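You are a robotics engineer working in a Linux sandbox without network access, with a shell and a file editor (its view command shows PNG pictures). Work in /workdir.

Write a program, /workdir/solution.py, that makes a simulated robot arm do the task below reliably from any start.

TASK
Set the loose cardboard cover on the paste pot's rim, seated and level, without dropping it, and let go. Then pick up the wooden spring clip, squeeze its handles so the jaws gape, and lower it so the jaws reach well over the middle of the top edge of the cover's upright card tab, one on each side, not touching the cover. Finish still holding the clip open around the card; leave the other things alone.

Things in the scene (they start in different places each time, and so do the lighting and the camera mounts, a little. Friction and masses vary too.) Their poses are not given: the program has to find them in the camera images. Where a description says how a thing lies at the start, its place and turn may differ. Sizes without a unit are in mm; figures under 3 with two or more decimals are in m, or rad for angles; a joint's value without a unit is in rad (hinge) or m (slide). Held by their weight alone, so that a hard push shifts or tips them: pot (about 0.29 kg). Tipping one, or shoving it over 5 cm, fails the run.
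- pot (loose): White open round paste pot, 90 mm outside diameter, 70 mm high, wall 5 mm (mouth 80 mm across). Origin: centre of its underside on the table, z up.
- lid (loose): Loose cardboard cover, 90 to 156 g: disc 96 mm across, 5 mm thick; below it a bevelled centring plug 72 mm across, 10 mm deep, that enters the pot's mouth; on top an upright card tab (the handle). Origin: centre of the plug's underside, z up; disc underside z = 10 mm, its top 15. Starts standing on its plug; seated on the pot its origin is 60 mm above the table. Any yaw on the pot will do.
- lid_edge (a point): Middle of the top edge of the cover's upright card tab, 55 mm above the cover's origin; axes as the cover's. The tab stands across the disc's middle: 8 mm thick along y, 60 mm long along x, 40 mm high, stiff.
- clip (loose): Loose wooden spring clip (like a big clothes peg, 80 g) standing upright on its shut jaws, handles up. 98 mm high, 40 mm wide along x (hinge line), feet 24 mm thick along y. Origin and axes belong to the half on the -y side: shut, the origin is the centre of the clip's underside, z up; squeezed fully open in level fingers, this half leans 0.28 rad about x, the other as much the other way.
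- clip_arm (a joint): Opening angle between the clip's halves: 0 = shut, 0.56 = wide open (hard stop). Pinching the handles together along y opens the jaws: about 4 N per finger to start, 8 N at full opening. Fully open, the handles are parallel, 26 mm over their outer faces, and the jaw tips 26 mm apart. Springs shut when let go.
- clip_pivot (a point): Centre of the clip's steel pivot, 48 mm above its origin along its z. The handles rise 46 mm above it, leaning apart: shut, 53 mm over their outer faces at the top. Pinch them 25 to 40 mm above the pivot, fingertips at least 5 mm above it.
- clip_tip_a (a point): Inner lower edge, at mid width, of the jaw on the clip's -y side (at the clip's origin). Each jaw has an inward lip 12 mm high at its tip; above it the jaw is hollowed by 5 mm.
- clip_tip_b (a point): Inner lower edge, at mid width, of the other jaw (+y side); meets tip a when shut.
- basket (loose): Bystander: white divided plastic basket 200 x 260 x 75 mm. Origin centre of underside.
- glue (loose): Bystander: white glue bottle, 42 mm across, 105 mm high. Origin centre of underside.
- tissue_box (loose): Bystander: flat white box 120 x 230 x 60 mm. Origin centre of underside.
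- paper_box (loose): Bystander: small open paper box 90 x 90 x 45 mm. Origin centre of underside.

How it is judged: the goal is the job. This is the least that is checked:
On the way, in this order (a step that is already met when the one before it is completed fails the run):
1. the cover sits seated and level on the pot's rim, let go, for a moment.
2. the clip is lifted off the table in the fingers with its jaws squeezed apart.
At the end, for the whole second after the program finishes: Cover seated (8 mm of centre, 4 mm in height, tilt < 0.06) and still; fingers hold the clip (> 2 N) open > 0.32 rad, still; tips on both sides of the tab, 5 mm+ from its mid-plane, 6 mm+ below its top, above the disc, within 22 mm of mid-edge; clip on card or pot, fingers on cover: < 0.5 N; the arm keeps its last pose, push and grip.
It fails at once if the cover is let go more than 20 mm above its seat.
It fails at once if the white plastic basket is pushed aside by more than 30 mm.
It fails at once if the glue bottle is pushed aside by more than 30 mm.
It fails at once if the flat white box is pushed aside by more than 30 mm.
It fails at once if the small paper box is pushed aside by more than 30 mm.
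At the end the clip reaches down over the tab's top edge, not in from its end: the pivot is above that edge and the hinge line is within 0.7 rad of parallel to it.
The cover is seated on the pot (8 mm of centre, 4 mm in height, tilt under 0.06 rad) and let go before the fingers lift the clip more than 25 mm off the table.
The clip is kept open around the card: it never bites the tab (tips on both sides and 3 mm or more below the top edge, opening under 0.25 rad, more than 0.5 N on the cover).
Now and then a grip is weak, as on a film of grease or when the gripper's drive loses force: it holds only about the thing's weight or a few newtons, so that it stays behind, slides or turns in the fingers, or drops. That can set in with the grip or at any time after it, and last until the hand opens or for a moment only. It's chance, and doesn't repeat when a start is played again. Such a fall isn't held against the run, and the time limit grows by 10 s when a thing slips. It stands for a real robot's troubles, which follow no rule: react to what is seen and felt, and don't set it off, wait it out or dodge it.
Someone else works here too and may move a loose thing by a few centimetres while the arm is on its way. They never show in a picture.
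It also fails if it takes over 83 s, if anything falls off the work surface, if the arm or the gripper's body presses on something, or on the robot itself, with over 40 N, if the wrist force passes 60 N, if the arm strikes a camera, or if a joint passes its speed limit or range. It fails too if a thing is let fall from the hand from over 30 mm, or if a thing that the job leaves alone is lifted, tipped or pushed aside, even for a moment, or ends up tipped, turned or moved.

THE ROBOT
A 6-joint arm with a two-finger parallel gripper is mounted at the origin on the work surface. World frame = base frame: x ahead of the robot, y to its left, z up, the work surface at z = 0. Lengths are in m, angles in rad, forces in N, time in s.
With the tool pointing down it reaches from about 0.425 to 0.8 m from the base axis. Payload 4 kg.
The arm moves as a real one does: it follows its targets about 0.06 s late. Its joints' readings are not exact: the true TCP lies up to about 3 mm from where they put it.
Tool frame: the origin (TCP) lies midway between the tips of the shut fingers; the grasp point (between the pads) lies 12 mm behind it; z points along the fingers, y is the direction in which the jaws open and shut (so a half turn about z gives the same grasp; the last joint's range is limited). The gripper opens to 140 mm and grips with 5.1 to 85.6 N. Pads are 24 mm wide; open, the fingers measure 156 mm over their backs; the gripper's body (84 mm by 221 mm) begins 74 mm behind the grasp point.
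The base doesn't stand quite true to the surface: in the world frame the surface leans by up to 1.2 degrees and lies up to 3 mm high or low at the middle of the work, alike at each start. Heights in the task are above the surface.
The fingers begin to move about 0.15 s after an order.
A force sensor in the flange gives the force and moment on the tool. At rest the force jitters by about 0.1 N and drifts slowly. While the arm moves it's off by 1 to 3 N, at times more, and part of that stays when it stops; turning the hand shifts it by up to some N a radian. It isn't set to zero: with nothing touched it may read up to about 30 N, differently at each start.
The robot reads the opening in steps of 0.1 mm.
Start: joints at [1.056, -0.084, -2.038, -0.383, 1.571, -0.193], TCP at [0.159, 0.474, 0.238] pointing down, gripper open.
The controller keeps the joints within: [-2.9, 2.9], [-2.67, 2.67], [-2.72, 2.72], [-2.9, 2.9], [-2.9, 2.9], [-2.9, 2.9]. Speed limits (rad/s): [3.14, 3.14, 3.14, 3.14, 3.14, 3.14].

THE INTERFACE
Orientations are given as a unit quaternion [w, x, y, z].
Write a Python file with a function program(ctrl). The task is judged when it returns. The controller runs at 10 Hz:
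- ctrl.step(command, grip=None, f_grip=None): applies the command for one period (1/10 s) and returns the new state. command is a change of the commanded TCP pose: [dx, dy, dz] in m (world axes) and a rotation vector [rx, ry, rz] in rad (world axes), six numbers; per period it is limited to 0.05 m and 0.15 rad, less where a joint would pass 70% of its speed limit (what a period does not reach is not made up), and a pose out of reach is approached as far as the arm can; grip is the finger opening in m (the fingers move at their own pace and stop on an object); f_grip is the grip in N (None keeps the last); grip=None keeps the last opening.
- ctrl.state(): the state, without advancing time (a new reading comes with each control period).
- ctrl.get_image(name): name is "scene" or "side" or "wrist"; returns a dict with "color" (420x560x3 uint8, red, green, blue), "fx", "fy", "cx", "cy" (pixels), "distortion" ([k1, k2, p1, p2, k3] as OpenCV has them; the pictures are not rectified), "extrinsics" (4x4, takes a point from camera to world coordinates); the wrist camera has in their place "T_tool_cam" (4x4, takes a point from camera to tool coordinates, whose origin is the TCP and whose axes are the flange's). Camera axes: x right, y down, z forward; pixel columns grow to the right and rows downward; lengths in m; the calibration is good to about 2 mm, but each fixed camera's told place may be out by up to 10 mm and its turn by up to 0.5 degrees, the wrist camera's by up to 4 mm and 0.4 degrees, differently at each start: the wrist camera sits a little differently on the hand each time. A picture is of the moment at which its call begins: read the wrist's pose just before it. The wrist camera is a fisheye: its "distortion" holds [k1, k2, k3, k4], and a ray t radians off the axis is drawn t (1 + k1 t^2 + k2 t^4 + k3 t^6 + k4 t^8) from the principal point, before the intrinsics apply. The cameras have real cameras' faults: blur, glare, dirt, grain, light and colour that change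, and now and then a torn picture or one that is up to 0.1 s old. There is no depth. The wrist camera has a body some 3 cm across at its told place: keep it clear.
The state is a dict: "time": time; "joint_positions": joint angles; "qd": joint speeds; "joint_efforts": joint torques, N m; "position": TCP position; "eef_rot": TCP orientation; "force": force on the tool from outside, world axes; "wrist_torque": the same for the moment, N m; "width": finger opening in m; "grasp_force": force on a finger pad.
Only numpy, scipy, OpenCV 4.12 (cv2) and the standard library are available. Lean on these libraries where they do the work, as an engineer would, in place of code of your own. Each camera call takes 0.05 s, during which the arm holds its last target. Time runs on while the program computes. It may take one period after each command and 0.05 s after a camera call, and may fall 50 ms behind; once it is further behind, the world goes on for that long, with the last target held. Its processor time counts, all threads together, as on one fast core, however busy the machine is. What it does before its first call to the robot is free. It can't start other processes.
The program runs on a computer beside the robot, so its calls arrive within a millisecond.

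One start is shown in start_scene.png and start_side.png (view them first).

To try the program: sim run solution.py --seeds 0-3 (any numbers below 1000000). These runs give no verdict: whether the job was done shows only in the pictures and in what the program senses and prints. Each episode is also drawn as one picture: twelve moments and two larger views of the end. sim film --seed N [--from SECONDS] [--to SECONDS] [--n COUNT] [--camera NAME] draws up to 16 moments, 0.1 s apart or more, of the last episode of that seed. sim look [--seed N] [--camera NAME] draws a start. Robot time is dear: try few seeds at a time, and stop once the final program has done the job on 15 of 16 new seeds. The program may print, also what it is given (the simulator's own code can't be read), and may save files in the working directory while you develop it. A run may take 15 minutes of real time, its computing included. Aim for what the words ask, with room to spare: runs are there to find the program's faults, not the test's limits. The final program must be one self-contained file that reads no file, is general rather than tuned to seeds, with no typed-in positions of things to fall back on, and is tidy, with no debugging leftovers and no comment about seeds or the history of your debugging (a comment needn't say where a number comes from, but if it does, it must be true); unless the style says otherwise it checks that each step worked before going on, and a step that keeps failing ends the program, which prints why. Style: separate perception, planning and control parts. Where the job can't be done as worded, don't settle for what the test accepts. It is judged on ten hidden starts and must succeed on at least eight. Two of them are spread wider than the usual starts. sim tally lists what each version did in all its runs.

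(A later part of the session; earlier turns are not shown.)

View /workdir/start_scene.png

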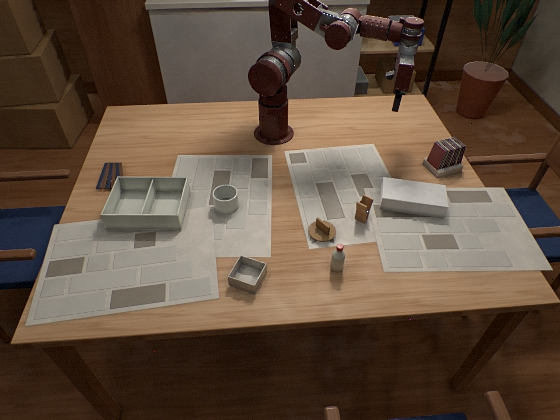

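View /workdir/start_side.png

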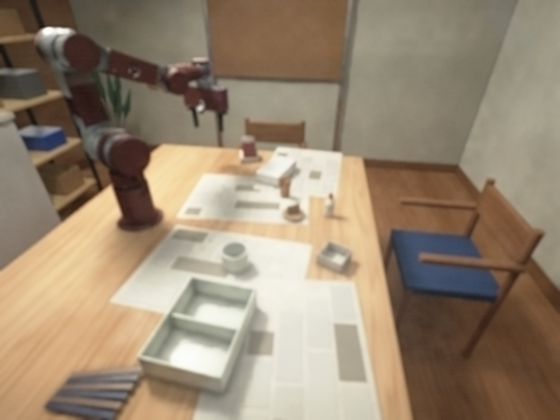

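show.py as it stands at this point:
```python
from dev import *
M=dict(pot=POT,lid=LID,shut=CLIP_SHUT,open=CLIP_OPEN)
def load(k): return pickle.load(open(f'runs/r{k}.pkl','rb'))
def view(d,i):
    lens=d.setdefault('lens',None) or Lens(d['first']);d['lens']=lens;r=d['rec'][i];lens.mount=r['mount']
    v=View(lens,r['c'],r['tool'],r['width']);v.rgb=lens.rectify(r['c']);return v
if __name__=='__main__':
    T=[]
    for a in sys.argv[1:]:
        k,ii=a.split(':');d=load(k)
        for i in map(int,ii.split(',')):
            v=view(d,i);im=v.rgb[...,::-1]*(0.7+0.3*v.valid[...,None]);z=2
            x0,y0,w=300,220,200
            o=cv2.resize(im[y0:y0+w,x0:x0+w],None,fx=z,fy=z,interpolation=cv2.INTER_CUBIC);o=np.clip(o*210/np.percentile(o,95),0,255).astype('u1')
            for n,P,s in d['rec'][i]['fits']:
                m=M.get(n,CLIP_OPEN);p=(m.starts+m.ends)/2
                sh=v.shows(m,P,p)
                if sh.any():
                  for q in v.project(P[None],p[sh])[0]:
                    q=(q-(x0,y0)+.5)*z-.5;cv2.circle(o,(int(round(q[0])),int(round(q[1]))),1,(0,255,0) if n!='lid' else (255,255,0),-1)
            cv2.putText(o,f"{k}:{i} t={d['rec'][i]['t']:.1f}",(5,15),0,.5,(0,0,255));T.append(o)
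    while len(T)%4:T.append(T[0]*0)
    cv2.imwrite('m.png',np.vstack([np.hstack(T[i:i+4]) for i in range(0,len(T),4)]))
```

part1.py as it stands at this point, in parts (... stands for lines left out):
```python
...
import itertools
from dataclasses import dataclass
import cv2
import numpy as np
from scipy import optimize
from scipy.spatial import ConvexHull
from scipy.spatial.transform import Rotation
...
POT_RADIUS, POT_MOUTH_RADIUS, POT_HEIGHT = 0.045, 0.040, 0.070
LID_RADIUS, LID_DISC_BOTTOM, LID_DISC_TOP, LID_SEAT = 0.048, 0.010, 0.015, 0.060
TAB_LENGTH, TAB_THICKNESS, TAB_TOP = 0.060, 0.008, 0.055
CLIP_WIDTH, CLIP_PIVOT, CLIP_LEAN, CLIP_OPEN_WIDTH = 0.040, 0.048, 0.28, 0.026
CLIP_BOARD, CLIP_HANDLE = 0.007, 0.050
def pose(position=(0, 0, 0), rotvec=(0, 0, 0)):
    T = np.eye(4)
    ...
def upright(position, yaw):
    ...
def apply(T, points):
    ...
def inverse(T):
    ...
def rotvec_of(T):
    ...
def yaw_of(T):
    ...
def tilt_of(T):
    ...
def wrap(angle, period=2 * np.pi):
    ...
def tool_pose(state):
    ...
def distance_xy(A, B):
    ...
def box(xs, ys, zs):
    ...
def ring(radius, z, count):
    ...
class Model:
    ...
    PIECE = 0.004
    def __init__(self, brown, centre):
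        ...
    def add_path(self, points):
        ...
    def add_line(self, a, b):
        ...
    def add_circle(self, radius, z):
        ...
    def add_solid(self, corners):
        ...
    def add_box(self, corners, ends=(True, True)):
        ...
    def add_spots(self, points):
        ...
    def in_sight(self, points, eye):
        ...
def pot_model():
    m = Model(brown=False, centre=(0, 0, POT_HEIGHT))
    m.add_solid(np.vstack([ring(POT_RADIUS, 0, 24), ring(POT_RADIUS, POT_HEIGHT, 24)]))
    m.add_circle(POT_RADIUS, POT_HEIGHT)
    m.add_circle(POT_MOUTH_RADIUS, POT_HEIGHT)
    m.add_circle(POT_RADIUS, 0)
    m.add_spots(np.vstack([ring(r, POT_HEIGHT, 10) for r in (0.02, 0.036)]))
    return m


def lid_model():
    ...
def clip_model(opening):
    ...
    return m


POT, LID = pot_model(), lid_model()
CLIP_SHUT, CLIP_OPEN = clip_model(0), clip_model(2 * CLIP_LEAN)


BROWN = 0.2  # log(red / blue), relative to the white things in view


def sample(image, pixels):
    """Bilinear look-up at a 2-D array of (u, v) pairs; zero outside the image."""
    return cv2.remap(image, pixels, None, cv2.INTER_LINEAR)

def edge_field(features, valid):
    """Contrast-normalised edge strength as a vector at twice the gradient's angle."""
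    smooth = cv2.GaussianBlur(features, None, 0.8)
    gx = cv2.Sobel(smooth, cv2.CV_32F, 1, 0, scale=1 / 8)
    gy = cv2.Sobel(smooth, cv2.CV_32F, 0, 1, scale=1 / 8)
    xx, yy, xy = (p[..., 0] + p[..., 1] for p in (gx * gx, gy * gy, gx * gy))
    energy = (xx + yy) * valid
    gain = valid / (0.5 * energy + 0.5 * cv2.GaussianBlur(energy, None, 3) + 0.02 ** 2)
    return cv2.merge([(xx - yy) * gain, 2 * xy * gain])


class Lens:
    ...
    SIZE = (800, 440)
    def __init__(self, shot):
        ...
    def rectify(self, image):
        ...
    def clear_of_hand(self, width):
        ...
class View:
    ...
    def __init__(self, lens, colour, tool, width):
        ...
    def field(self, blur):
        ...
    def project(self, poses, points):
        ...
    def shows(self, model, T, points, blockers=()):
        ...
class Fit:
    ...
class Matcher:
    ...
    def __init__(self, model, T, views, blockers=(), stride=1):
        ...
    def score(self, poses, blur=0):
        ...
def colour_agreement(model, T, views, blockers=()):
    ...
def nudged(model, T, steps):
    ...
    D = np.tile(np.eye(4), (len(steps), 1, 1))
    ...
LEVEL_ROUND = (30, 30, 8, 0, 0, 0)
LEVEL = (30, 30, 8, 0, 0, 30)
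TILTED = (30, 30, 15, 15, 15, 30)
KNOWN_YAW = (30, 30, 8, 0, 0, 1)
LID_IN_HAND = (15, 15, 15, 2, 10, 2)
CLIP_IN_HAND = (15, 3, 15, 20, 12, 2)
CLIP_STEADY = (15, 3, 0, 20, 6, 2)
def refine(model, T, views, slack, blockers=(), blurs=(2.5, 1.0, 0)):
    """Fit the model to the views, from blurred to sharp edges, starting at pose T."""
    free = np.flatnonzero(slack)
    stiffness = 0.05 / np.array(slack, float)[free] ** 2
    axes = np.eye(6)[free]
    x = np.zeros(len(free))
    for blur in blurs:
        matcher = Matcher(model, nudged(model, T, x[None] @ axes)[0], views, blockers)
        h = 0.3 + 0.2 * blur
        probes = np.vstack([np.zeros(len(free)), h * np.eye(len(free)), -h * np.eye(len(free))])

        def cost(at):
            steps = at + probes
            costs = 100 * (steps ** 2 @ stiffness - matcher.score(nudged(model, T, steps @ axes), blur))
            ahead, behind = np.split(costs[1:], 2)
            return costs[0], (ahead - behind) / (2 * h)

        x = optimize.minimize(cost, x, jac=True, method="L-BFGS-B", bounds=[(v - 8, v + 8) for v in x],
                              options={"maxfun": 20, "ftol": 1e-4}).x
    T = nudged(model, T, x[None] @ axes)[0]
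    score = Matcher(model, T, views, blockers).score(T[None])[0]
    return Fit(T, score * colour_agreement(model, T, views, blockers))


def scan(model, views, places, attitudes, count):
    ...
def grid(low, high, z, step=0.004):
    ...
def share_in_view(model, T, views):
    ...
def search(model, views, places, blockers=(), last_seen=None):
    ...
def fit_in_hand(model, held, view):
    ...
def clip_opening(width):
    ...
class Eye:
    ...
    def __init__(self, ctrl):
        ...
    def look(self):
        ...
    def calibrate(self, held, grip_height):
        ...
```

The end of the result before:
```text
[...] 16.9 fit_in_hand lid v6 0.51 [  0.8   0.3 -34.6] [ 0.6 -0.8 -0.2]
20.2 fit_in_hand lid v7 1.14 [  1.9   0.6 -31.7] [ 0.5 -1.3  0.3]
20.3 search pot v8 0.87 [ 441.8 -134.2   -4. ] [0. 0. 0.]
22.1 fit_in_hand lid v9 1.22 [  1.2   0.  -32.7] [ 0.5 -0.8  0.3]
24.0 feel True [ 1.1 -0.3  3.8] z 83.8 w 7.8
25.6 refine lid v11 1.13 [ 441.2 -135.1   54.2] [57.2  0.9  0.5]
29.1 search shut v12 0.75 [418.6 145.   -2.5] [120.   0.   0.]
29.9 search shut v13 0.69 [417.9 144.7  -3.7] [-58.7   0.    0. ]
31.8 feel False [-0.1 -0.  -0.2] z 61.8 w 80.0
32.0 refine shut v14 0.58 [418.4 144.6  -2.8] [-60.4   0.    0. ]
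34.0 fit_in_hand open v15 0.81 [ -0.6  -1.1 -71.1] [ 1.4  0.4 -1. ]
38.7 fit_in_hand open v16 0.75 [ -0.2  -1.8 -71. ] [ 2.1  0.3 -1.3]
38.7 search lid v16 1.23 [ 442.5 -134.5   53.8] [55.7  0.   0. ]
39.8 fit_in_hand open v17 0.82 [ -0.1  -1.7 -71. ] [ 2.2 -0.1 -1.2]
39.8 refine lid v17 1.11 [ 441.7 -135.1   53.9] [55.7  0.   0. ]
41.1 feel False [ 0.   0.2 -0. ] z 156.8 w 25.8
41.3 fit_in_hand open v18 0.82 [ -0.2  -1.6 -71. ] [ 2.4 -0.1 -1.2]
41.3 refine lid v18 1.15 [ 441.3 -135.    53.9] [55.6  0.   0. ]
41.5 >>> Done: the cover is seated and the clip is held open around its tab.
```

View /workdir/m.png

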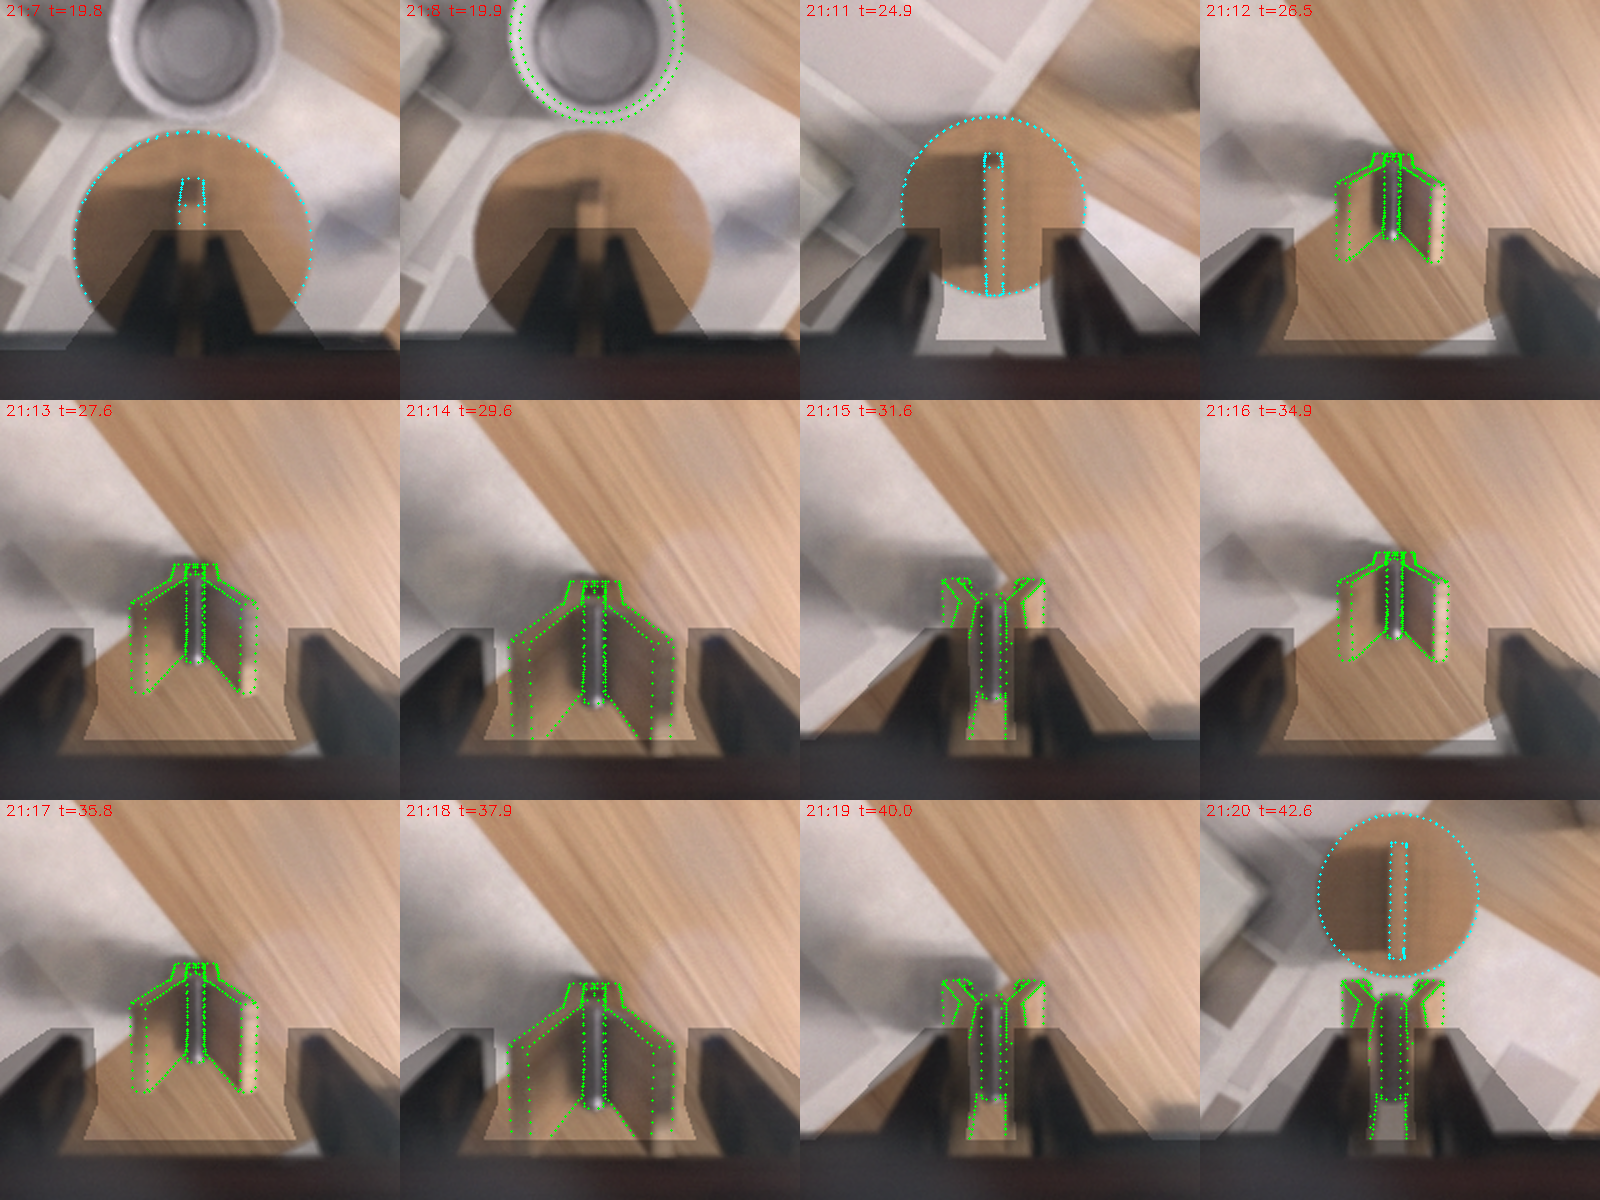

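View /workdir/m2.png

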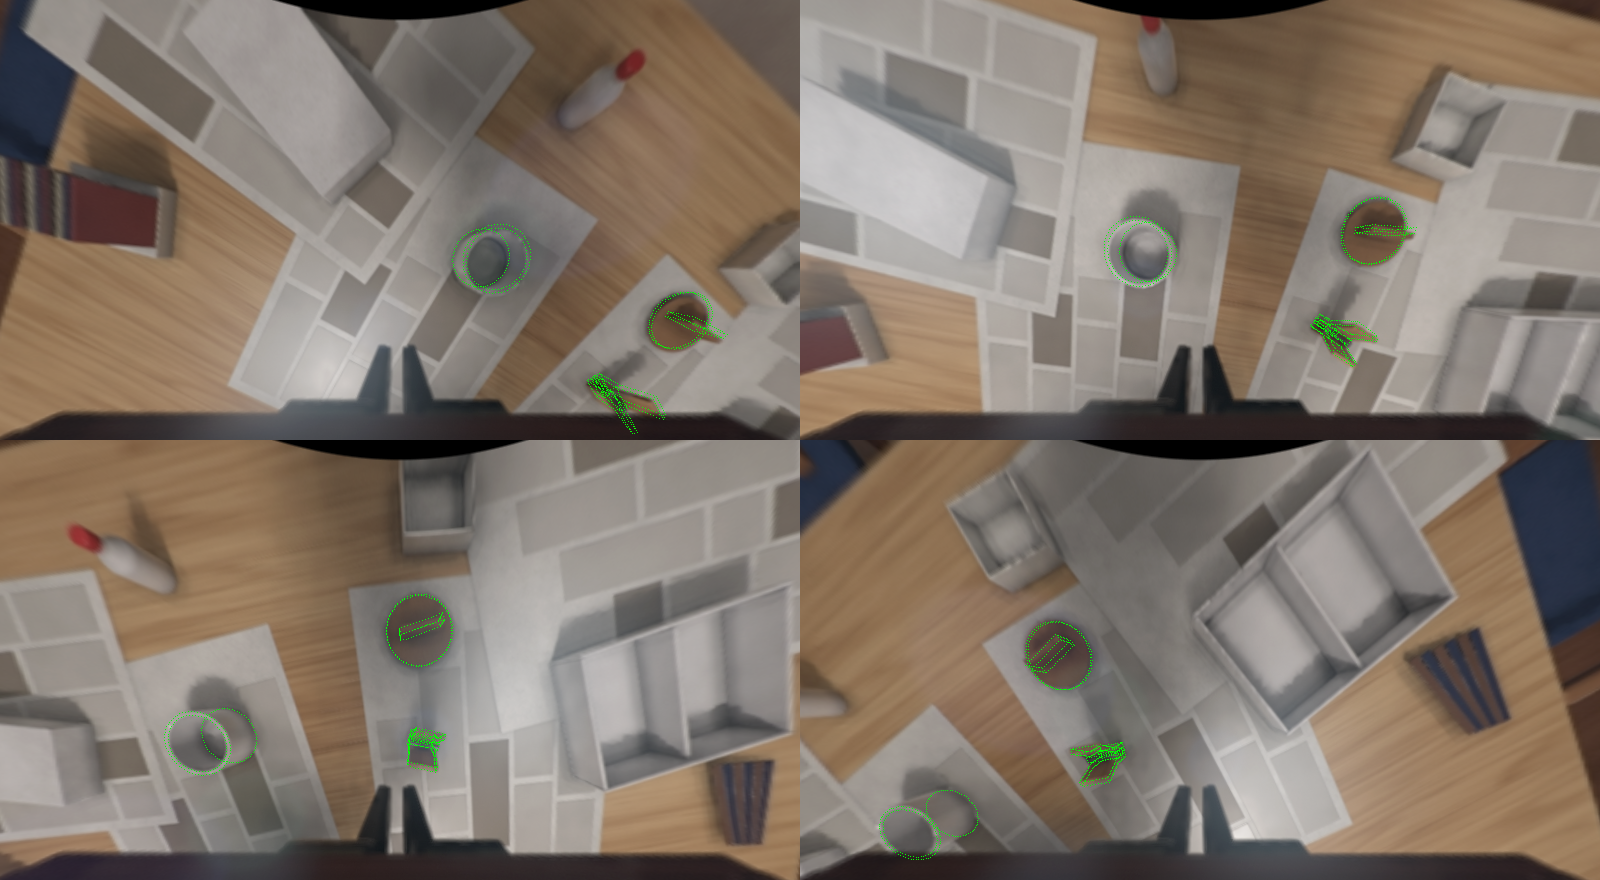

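```bash
cd /workdir; cat > t7.py <<'E'
from show import *
T=[]
for k in [10,11,12,13,14,15,17,18,19,20,21,7]:
    d=load(k);i,P,s=[(i,P,s) for i,r in enumerate(d['rec']) for n,P,s in r['fits'] if n=='pot' and i>3][0]
    L=[P for i,r in enumerate(d['rec']) for n,P,s in r['fits'] if n=='lid' and P[2,3]>.04 and i>3 and r['width']>.03][0]
    print(k,round(s,2),desc(Fit(P,s)),desc(Fit(L,0)),[l.split('] ')[1] for l in d['log'] if 'feel True' in l])
    o=draw(view(d,i),POT,P,56,3);cv2.putText(o,str(k),(5,15),0,.5,(0,0,255));T.append(o)
cv2.imwrite('m.png',np.vstack([np.hstack(T[i:i+4]) for i in range(0,12,4)]))
for k,a,b in [(13,22.3,24.6),(19,20.9,22),(20,23,24.2)]:
  for s in load(k)['steps']:
    if a<s['time']<b:print(round(s['time'],2),s['position'],s['force'].round(1),s['wrist_torque'].round(2),round(s['width'],4),round(s['grasp_force'],1))
  print()
E
python3 t7.py
```

View /workdir/m.png

```text
10 0.63 0.63 [ 606.8 -117.6   -2.2] [0. 0. 0.] 0.00 [ 606.7 -119.1   55.4] [65.3  0.9  0.5] ['z 53.2 w 0.5', 'z 89.1 w 7.8']
11 0.94 0.94 [663.   54.6  -2.5] [0. 0. 0.] 0.00 [662.3  55.5  56.5] [-48.4   2.9  -0.4] ['z 53.2 w 0.5', 'z 88.7 w 7.8']
12 0.66 0.66 [ 416.4 -183.6   -1.7] [0. 0. 0.] 0.00 [ 416.1 -184.1   56.6] [57.6  0.3  0.4] ['z 53.1 w 0.5', 'z 90.4 w 7.8']
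13 0.87 0.87 [ 441.8 -134.2   -4. ] [0. 0. 0.] 0.00 [ 441.2 -135.1   54.2] [57.2  0.9  0.5] ['z 52.0 w 0.5', 'z 83.8 w 7.8']
14 0.85 0.85 [536.8 -40.7  -4.8] [0. 0. 0.] 0.00 [536.2 -41.1  56. ] [38.3  1.   0.2] ['z 53.0 w 0.5', 'z 89.9 w 7.8']
15 0.84 0.84 [417.6  96.9   0.1] [0. 0. 0.] 0.00 [417.5  98.5  57.7] [-76.9   1.3  -0.5] ['z 53.1 w 0.5', 'z 90.5 w 7.8']
17 0.92 0.92 [641.9  12.7  -4.3] [0. 0. 0.] 0.00 [641.   13.1  55.6] [-47.8   0.1  -1.6] ['z 53.5 w 0.5', 'z 89.0 w 7.8']
18 0.9 0.90 [571.   -5.9  -2.1] [0. 0. 0.] 0.00 [570.7  -5.5  56.6] [-58.7   1.4  -0.8] ['z 52.6 w 0.5', 'z 89.3 w 7.8']
19 0.59 0.59 [ 631.5 -142.    -6. ] [0. 0. 0.] 0.00 [ 632.3 -146.3   57.6] [35.6 -0.1  1.2] ['z 53.2 w 0.5', 'z 97.8 w 7.8', 'z 97.9 w 7.8', 'z 97.7 w 7.8']
20 0.47 0.47 [524.  162.2  -5.2] [0. 0. 0.] 0.00 [525.  160.1  58.1] [47.8 -0.1 -0.4] ['z 52.0 w 0.5', 'z 92.2 w 7.8', 'z 92.2 w 7.8']
21 0.79 0.79 [652.  283.4  -5.7] [0. 0. 0.] 0.00 [651.8 284.3  55. ] [33.   0.   1.2] ['z 53.4 w 0.5', 'z 89.0 w 7.8', 'z 67.3 w 25.4', 'z 67.2 w 25.4', 'z 67.2 w 25.4', 'z 67.3 w 25.4']
7 0.56 0.56 [ 523.8 -241.4   -1.6] [0. 0. 0.] 0.00 [ 524.  -241.2   56.5] [-67.1   0.5   0. ] ['z 88.5 w 7.8']
22.37 [ 0.4412 -0.1358  0.1058] [-3.6  2.8 -2.2] [-0.05 -0.08 -0.14] 0.0078 19.5
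22.47 [ 0.4411 -0.1357  0.1041] [-2.3  2.4 -2. ] [-0.08 -0.08 -0.13] 0.0078 19.5
22.57 [ 0.4411 -0.1358  0.1026] [-3.   2.7 -1.6] [-0.09 -0.06 -0.15] 0.0078 19.5
22.67 [ 0.4411 -0.1357  0.1011] [-3.1  2.6 -1.2] [-0.09 -0.07 -0.14] 0.0078 19.5
22.77 [ 0.4411 -0.1357  0.0996] [-3.3  3.3 -0.9] [-0.1  -0.05 -0.17] 0.0078 19.5
22.87 [ 0.4411 -0.1357  0.0981] [-3.  3. -1.] [-0.09 -0.06 -0.15] 0.0078 19.5
22.97 [ 0.4411 -0.1357  0.0966] [-3.3  2.8 -1.3] [-0.09 -0.07 -0.16] 0.0078 19.5
23.07 [ 0.4411 -0.1357  0.0951] [-3.2  2.8 -1.7] [-0.08 -0.08 -0.15] 0.0078 19.5
23.17 [ 0.4411 -0.1357  0.0937] [-3.2  2.7 -1. ] [-0.09 -0.08 -0.15] 0.0078 19.5
23.27 [ 0.4411 -0.1357  0.0922] [-3.4  3.1 -1. ] [-0.09 -0.06 -0.15] 0.0078 19.5
23.37 [ 0.4411 -0.1357  0.0907] [-3.1  3.1 -1.4] [-0.09 -0.07 -0.15] 0.0078 19.5
23.47 [ 0.4414 -0.1359  0.0897] [-3.5  3.2  1.7] [ 0.09  0.26 -0.14] 0.0078 19.5
23.57 [ 0.4414 -0.1359  0.0882] [-3.9  3.4  1.8] [ 0.03  0.15 -0.15] 0.0078 19.5
23.67 [ 0.4414 -0.1359  0.0867] [-3.6  2.9  1.3] [ 0.01  0.06 -0.13] 0.0078 19.5
23.77 [ 0.4414 -0.1359  0.0851] [-3.1  2.7  1.2] [-0.05 -0.01 -0.14] 0.0078 19.5
23.87 [ 0.4415 -0.136   0.0838] [-4.3  3.6  4.7] [ 0.17  0.39 -0.15] 0.0078 30.0
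23.97 [ 0.4419 -0.1361  0.0838] [-2.3  2.7  5.4] [-0.02 -0.09 -0.17] 0.0078 30.0
24.07 [ 0.4411 -0.1357  0.0839] [-2.6  2.3  1.3] [-0.18 -0.2  -0.15] 0.0078 30.0
24.17 [ 0.4406 -0.1354  0.0834] [-3.5  3.6 -0.2] [-0.07 -0.08 -0.16] 0.0126 0.0
24.27 [ 0.4406 -0.1355  0.0835] [-2.9  3.  -0.5] [-0.1  -0.12 -0.15] 0.032 0.0
24.37 [ 0.4405 -0.1354  0.0835] [-3.5  3.1 -1.4] [-0.07 -0.1  -0.16] 0.0441 0.0

20.99 [ 0.6324 -0.1422  0.1044] [ 2.2 -4.1  4.6] [0.2  0.17 0.01] 0.0078 30.0
21.09 [ 0.6319 -0.1419  0.1021] [ 2.2 -4.2  4.8] [0.23 0.16 0.02] 0.0078 30.0
21.19 [ 0.632  -0.142   0.1007] [ 1.9 -4.5  4.6] [0.21 0.16 0.03] 0.0078 30.0
21.29 [ 0.632  -0.142   0.0991] [ 1.8 -4.6  5.1] [0.23 0.16 0.03] 0.0078 30.0
21.39 [ 0.6324 -0.1422  0.0983] [ 0.5 -4.8  8.6] [0.36 0.43 0.09] 0.0078 30.0
21.49 [ 0.6332 -0.1424  0.0979] [-0.3 -4.  11.9] [0.51 0.61 0.09] 0.0078 30.0
21.59 [ 0.6332 -0.1424  0.0978] [ 2.  -4.  10.8] [0.42 0.07 0.01] 0.0078 30.0
21.69 [ 0.6314 -0.1418  0.0985] [ 3.  -4.5  5.6] [ 0.19  0.04 -0.  ] 0.0078 30.0
21.79 [ 0.6293 -0.1411  0.1015] [ 1.1 -4.2  1.9] [0.24 0.24 0.02] 0.0078 30.0
21.89 [ 0.6306 -0.1415  0.1149] [ 2.1 -4.6  2.3] [0.19 0.14 0.03] 0.0078 30.0
21.99 [ 0.6317 -0.1419  0.131 ] [ 2.4 -4.5  4.6] [0.19 0.11 0.03] 0.0078 30.0

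23.06 [0.5244 0.1622 0.1001] [-6.6 -3.7  1.3] [-0.21  0.23 -0.04] 0.0078 30.0
23.16 [0.525  0.1621 0.0993] [-6.7 -4.4  3.7] [-0.31  0.3  -0.02] 0.0078 30.0
23.26 [0.5247 0.1621 0.0975] [-4.9 -2.9 -0.1] [-0.15  0.08 -0.04] 0.0078 30.0
23.36 [0.5235 0.1621 0.0947] [-5.5 -3.4 -1.4] [-0.13  0.07 -0.04] 0.0078 30.0
23.46 [0.524  0.1622 0.0937] [-5.1 -3.6 -1. ] [-0.16  0.05 -0.04] 0.0078 30.0
23.56 [0.5241 0.1622 0.0924] [-5.5 -4.1  0.9] [-0.21  0.05 -0.03] 0.0078 30.0
23.66 [0.5251 0.1624 0.0921] [-8.  -4.1  7. ] [-0.25  0.92 -0.03] 0.0078 30.1
23.76 [0.5254 0.1626 0.0922] [-5.1 -2.6  5.7] [-0.04  0.15 -0.06] 0.0078 30.0
23.86 [0.5235 0.1623 0.0925] [-5.3 -3.1 -1. ] [-0.16 -0.   -0.04] 0.0078 30.0
23.96 [0.5218 0.1618 0.0955] [-5.9 -3.8 -3.5] [-0.19  0.03 -0.04] 0.0078 30.0
24.06 [0.523  0.1624 0.107 ] [-5.6 -2.8 -0.8] [-0.05  0.05 -0.04] 0.0078 30.0
24.16 [0.5235 0.1624 0.1206] [-5.7 -2.6 -1. ] [-0.04  0.08 -0.05] 0.0078 30.0
```

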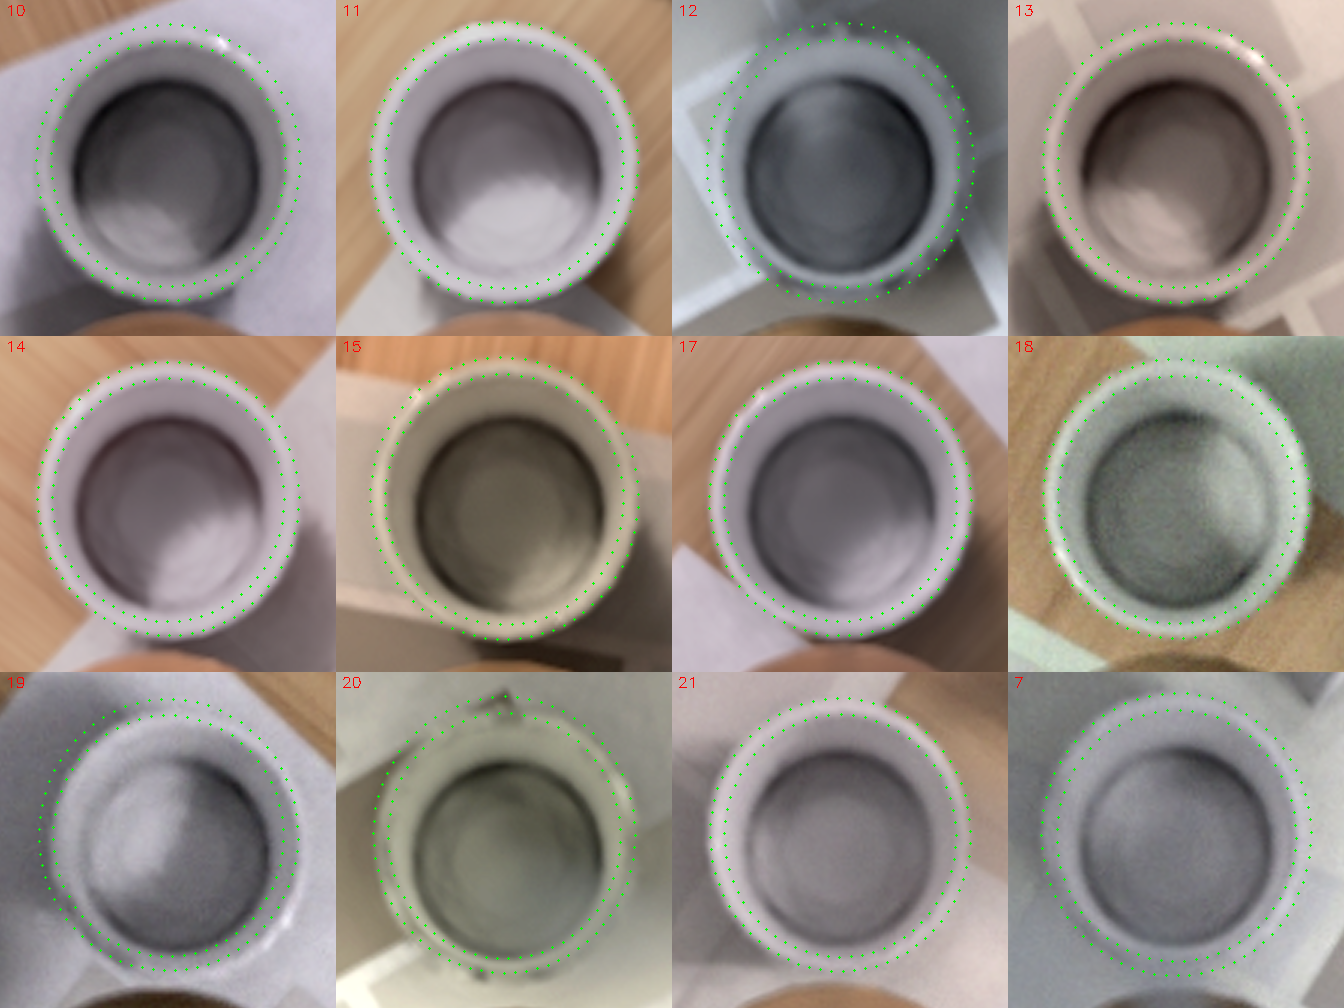

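```bash
cd /workdir; cat > t8.py <<'E'
from show import *
import part1,glob
def potm(rings):
    m = Model(brown=False, centre=(0, 0, POT_HEIGHT))
    hoops=[ring(r,z,12) for r in (POT_MOUTH_RADIUS/np.cos(np.pi/12),POT_RADIUS) for z in (0,POT_HEIGHT)]
    for i in range(12): m.add_solid(np.vstack([h[[i-1,i]] for h in hoops]))
    m.add_circle(POT_RADIUS, POT_HEIGHT);m.add_circle(POT_MOUTH_RADIUS, POT_HEIGHT);m.add_circle(POT_RADIUS, 0)
    for r,z in rings:m.add_circle(r,z)
    m.add_spots(np.vstack([ring(r, POT_HEIGHT, 10) for r in (0.02, 0.036)]));return m
I=[]
for k in [2,3,4,5,6,7,8,9,10,11,12,13,14,15,17,18,19,20,21]:
    d=load(k);i,P,s=[(i,P,s) for i,r in enumerate(d['rec']) for n,P,s in r['fits'] if n=='pot' and i>3][0]
    L=[P for i,r in enumerate(d['rec']) for n,P,s in r['fits'] if n=='lid' and P[2,3]>.04 and i>3 and r['width']>.03][0]
    I.append((k,view(d,i),P,L))
for rings in [[],[(.04,.008)],[(.04,.011)],[(.04,.014)],[(.04,.017)],[(.04,.011),(.037,.005)],[(.04,.014),(.038,.005)]]:
    m=potm(rings);part1.POT=m;R=[]
    for k,v,P,L in I:
        f=search(m,[v],grid(P[:2,3]-.03,P[:2,3]+.03,P[2,3]));e=(f.pose[:3,3]-L[:3,3]+(0,0,.06))*1000;R.append([*e,f.score])
    R=np.array(R);print(rings,'xy',np.hypot(R[:,0],R[:,1]).round(1),'z',R[:,2].mean().round(1),R[:,2].std().round(1),'s',R[:,3].mean().round(2),R[:,3].min().round(2))
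for k in range(22):
    S=load(k)['steps'];w=[(round(s['time'],1),round(s['grasp_force'],1),round(s['width']*1000,1),round(s['position'][2]*1000)) for a,s in zip(S,S[1:]) if abs(s['width']-a['width'])<.0005 and .005<s['width']<.03 and 0<s['grasp_force']<27]
    if len(w)>1:print(k,len(w),w[0],w[-1])
E
OMP_NUM_THREADS=1 python3 t8.py
```

```text
[] xy [5.9 0.5 5.8 6.7 5.9 5.7 5.4 6.5 3.9 1.2 6.1 4.8 0.6 5.8 0.8 0.6 4.5 2.5 3.9] z 0.2 1.9 s 0.67 0.47
[(0.04, 0.008)] xy [0.6 0.9 0.6 1.2 0.4 0.2 0.2 1.2 1.  0.7 0.6 0.7 0.2 1.6 0.4 0.7 2.4 2.6 0.8] z 1.1 1.2 s 0.87 0.73
[(0.04, 0.011)] xy [0.6 0.9 0.6 1.1 0.4 0.2 0.2 1.2 1.1 0.7 0.6 0.7 0.2 1.6 0.4 0.7 2.2 2.6 0.7] z 0.9 1.2 s 0.87 0.73
[(0.04, 0.014)] xy [0.6 0.9 0.7 1.1 0.4 0.2 0.2 1.2 1.  0.8 0.6 0.7 0.2 1.7 0.4 0.7 2.2 2.6 0.7] z 0.6 1.2 s 0.85 0.73
[(0.04, 0.017)] xy [0.6 0.8 0.7 1.2 0.4 0.2 0.3 1.2 1.  0.9 0.6 0.7 0.3 1.7 0.4 0.7 2.  2.6 0.7] z -0.1 2.1 s 0.84 0.71
[(0.04, 0.011), (0.037, 0.005)] xy [0.5 1.2 0.4 0.8 0.7 0.5 0.9 1.  1.3 1.2 0.2 1.2 0.8 1.2 0.9 0.2 2.7 3.2 1.1] z 1.4 1.2 s 0.77 0.67
[(0.04, 0.014), (0.038, 0.005)] xy [0.4 1.2 0.4 0.8 0.3 0.3 0.5 1.  1.1 0.8 0.7 0.9 0.2 1.6 0.3 0.6 2.5 3.3 0.9] z 1.9 1.4 s 0.82 0.68
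0 15 (11.9, 10.0, 7.9, 27) (13.5, 10.0, 7.9, 40)
8 19 (12.8, 8.1, 7.9, 29) (14.8, 8.1, 7.9, 40)
13 19 (21.8, 26.4, 7.8, 108) (23.8, 19.5, 7.8, 85)
```

```bash
cd /workdir; python3 - <<'E'
s=open('part1.py').read()
s=s.replace('''    m.add_solid(np.vstack([ring(POT_RADIUS, 0, 24), ring(POT_RADIUS, POT_HEIGHT, 24)]))
''','''    hoops = [ring(r, z, 12) for r in (POT_MOUTH_RADIUS + 0.0015, POT_RADIUS) for z in (0, POT_HEIGHT)]
    for i in range(12):
        m.add_solid(np.vstack([hoop[[i - 1, i]] for hoop in hoops]))
''').replace('''    m.add_circle(POT_RADIUS, 0)
''','''    m.add_circle(POT_RADIUS, 0)
    m.add_circle(POT_MOUTH_RADIUS, 0.011)  # where the dark corner between wall and floor begins
''')
s=s.replace("+ 0.02 ** 2)","+ FAINT_EDGE ** 2)").replace("BROWN = 0.2 ","FAINT_EDGE = 0.02  # change of log brightness per pixel\nCOL=1.0\nBROWN = 0.2 ")
s=s.replace("score * colour_agreement(model, T, views, blockers))","score * min(1.0, colour_agreement(model, T, views, blockers) / COL))")
open('part1.py','w').write(s)
E
cat > t9.py <<'E'
from show import *
import part1
from multiprocessing import Pool
G=grid((.2,-.52),(.82,.52),0);r=np.hypot(*G.T[:2]);G=G[(r>.38)&(r<.81)&(abs(G[:,1])<1.3*G[:,0])]
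def job(a):
    (eps,br,col),k=a;part1.FAINT_EDGE,part1.BROWN,part1.COL=eps,br,col
    d=load(k);V=[view(d,i) for i in range(4)];out=[]
    for n,P,s in d['rec'][3]['fits']:
        m=M[n];t=search(m,V,G);ok=distance_xy(t.pose,P)<.04
        f=search(m,V,G[np.linalg.norm(G[:,:2]-P[:2,3],axis=1)>.06])
        c=[(i,Q) for i,r in enumerate(d['rec']) for nn,Q,s in r['fits'] if nn==n and i>3 and r['width']>(.03 if n!='pot' else 0)][:2];ct=cf=np.nan
        for i,Q in c:
            v=view(d,i);g=grid(Q[:2,3]-.06,Q[:2,3]+.06,Q[2,3]);ct=np.fmin(ct,search(m,[v],g).score)
            g=grid(Q[:2,3]-.14,Q[:2,3]+.14,Q[2,3]);cf=np.fmax(cf,search(m,[v],g[np.linalg.norm(g[:,:2]-Q[:2,3],axis=1)>.06]).score)
        out.append([t.score*ok,f.score,ct,cf])
    return out
K=[2,3,4,5,6,7,8,9,10,11,12,13,14,15,16,17,18,19,20,21]
with Pool(4) as p:
  for cfg in [(.02,.2,1),(.02,.15,.7),(.012,.15,.7),(.007,.15,.7),(.012,.12,.85)]:
    R=np.array(p.map(job,[(cfg,k) for k in K]));print(cfg)
    for j,n in enumerate(['lid','pot','clip']):
        x=R[:,j];print('  ',n,'true',np.sort(x[:,0])[:3].round(2),'false',x[:,1].max().round(2),'ratio',np.sort(x[:,0]/x[:,1])[:3].round(2),'| close true',np.sort(x[:,2])[:3].round(2),'false',np.nanmax(x[:,3]).round(2),np.nanmedian(x[:,3]).round(2))
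E
OMP_NUM_THREADS=1 python3 t9.py
```

```text
(0.02, 0.2, 1)
   lid true [0.47 0.5  0.57] false 0.45 ratio [1.34 1.52 1.61] | close true [0.53 0.75 0.84] false 0.45 0.33
   pot true [0.6  0.61 0.67] false 0.3 ratio [2.54 2.61 2.62] | close true [0.73 0.74 0.75] false 0.48 0.2
   clip true [0.28 0.51 0.55] false 0.59 ratio [1.12 1.12 1.34] | close true [0.28 0.36 0.69] false 0.56 0.34
(0.02, 0.15, 0.7)
   lid true [0.55 0.64 0.67] false 0.45 ratio [1.56 1.61 1.7 ] | close true [0.57 0.75 0.84] false 0.45 0.38
   pot true [0.6  0.61 0.67] false 0.32 ratio [2.32 2.46 2.52] | close true [0.73 0.74 0.75] false 0.48 0.2
   clip true [0.44 0.56 0.57] false 0.59 ratio [1.24 1.34 1.35] | close true [0.3  0.69 0.72] false 0.58 0.36
(0.012, 0.15, 0.7)
   lid true [0.57 0.67 0.72] false 0.5 ratio [1.37 1.52 1.61] | close true [0.64 0.81 0.91] false 0.55 0.45
   pot true [0.64 0.67 0.72] false 0.34 ratio [2.3  2.37 2.37] | close true [0.76 0.8  0.8 ] false 0.52 0.25
   clip true [0.46 0.59 0.59] false 0.59 ratio [1.23 1.28 1.36] | close true [0.32 0.7  0.73] false 0.62 0.42
(0.007, 0.15, 0.7)
   lid true [0.58 0.68 0.74] false 0.54 ratio [1.33 1.46 1.54] | close true [0.68 0.85 0.94] false 0.61 0.5
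   pot true [0.66 0.71 0.74] false 0.35 ratio [2.26 2.27 2.31] | close true [0.76 0.83 0.83] false 0.53 0.3
   clip true [0.47 0.6  0.6 ] false 0.58 ratio [1.08 1.3  1.3 ] | close true [0.46 0.71 0.74] false 0.68 0.45
(0.012, 0.12, 0.85)
   lid true [0.57 0.69 0.72] false 0.5 ratio [1.47 1.52 1.79] | close true [0.64 0.81 0.91] false 0.55 0.43
   pot true [0.64 0.67 0.72] false 0.34 ratio [2.36 2.37 2.37] | close true [0.76 0.8  0.8 ] false 0.52 0.25
   clip true [0.39 0.59 0.59] false 0.59 ratio [1.13 1.28 1.36] | close true [0.32 0.7  0.73] false 0.62 0.42
```

```bash
cd /workdir; sed -i 's/^COL=1.0/COL=0.7/; s/^BROWN = 0.2 /BROWN = 0.15 /' part1.py; cat > t10.py <<'E'
from show import *
G=grid((.2,-.52),(.82,.52),0);r=np.hypot(*G.T[:2]);G=G[(r>.38)&(r<.81)&(abs(G[:,1])<1.3*G[:,0])]
T=[];m=CLIP_SHUT
def add(v,f,t): o=draw(v,m,f.pose,55,3);cv2.putText(o,f'{t} {f.score:.2f}',(5,15),0,.5,(0,0,255));T.append(o)
for k in range(2,22):
    d=load(k);V=[view(d,i) for i in range(4)];P=d['rec'][3]['fits'][2][1]
    f=search(m,V,G[np.linalg.norm(G[:,:2]-P[:2,3],axis=1)>.06])
    if f.score>.36:add(min(V,key=lambda v:distance_xy(v.camera,f.pose)),f,f'{k} false')
    for i,Q in [(i,Q) for i,r in enumerate(d['rec']) for nn,Q,s in r['fits'] if nn=='shut' and i>3][:2]:
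        v=view(d,i);f=search(m,[v],grid(Q[:2,3]-.06,Q[:2,3]+.06,Q[2,3]))
        if f.score<.6:add(v,f,f'{k}:{i} true')
        g=grid(Q[:2,3]-.14,Q[:2,3]+.14,Q[2,3]);f=search(m,[v],g[np.linalg.norm(g[:,:2]-Q[:2,3],axis=1)>.06])
        if f.score>.48:add(v,f,f'{k}:{i} cfalse')
while len(T)%5:T.append(T[0]*0)
cv2.imwrite('m.png',np.vstack([np.hstack(T[i:i+5]) for i in range(0,len(T),5)]))
E
OMP_NUM_THREADS=1 python3 t10.py
```

View /workdir/m.png

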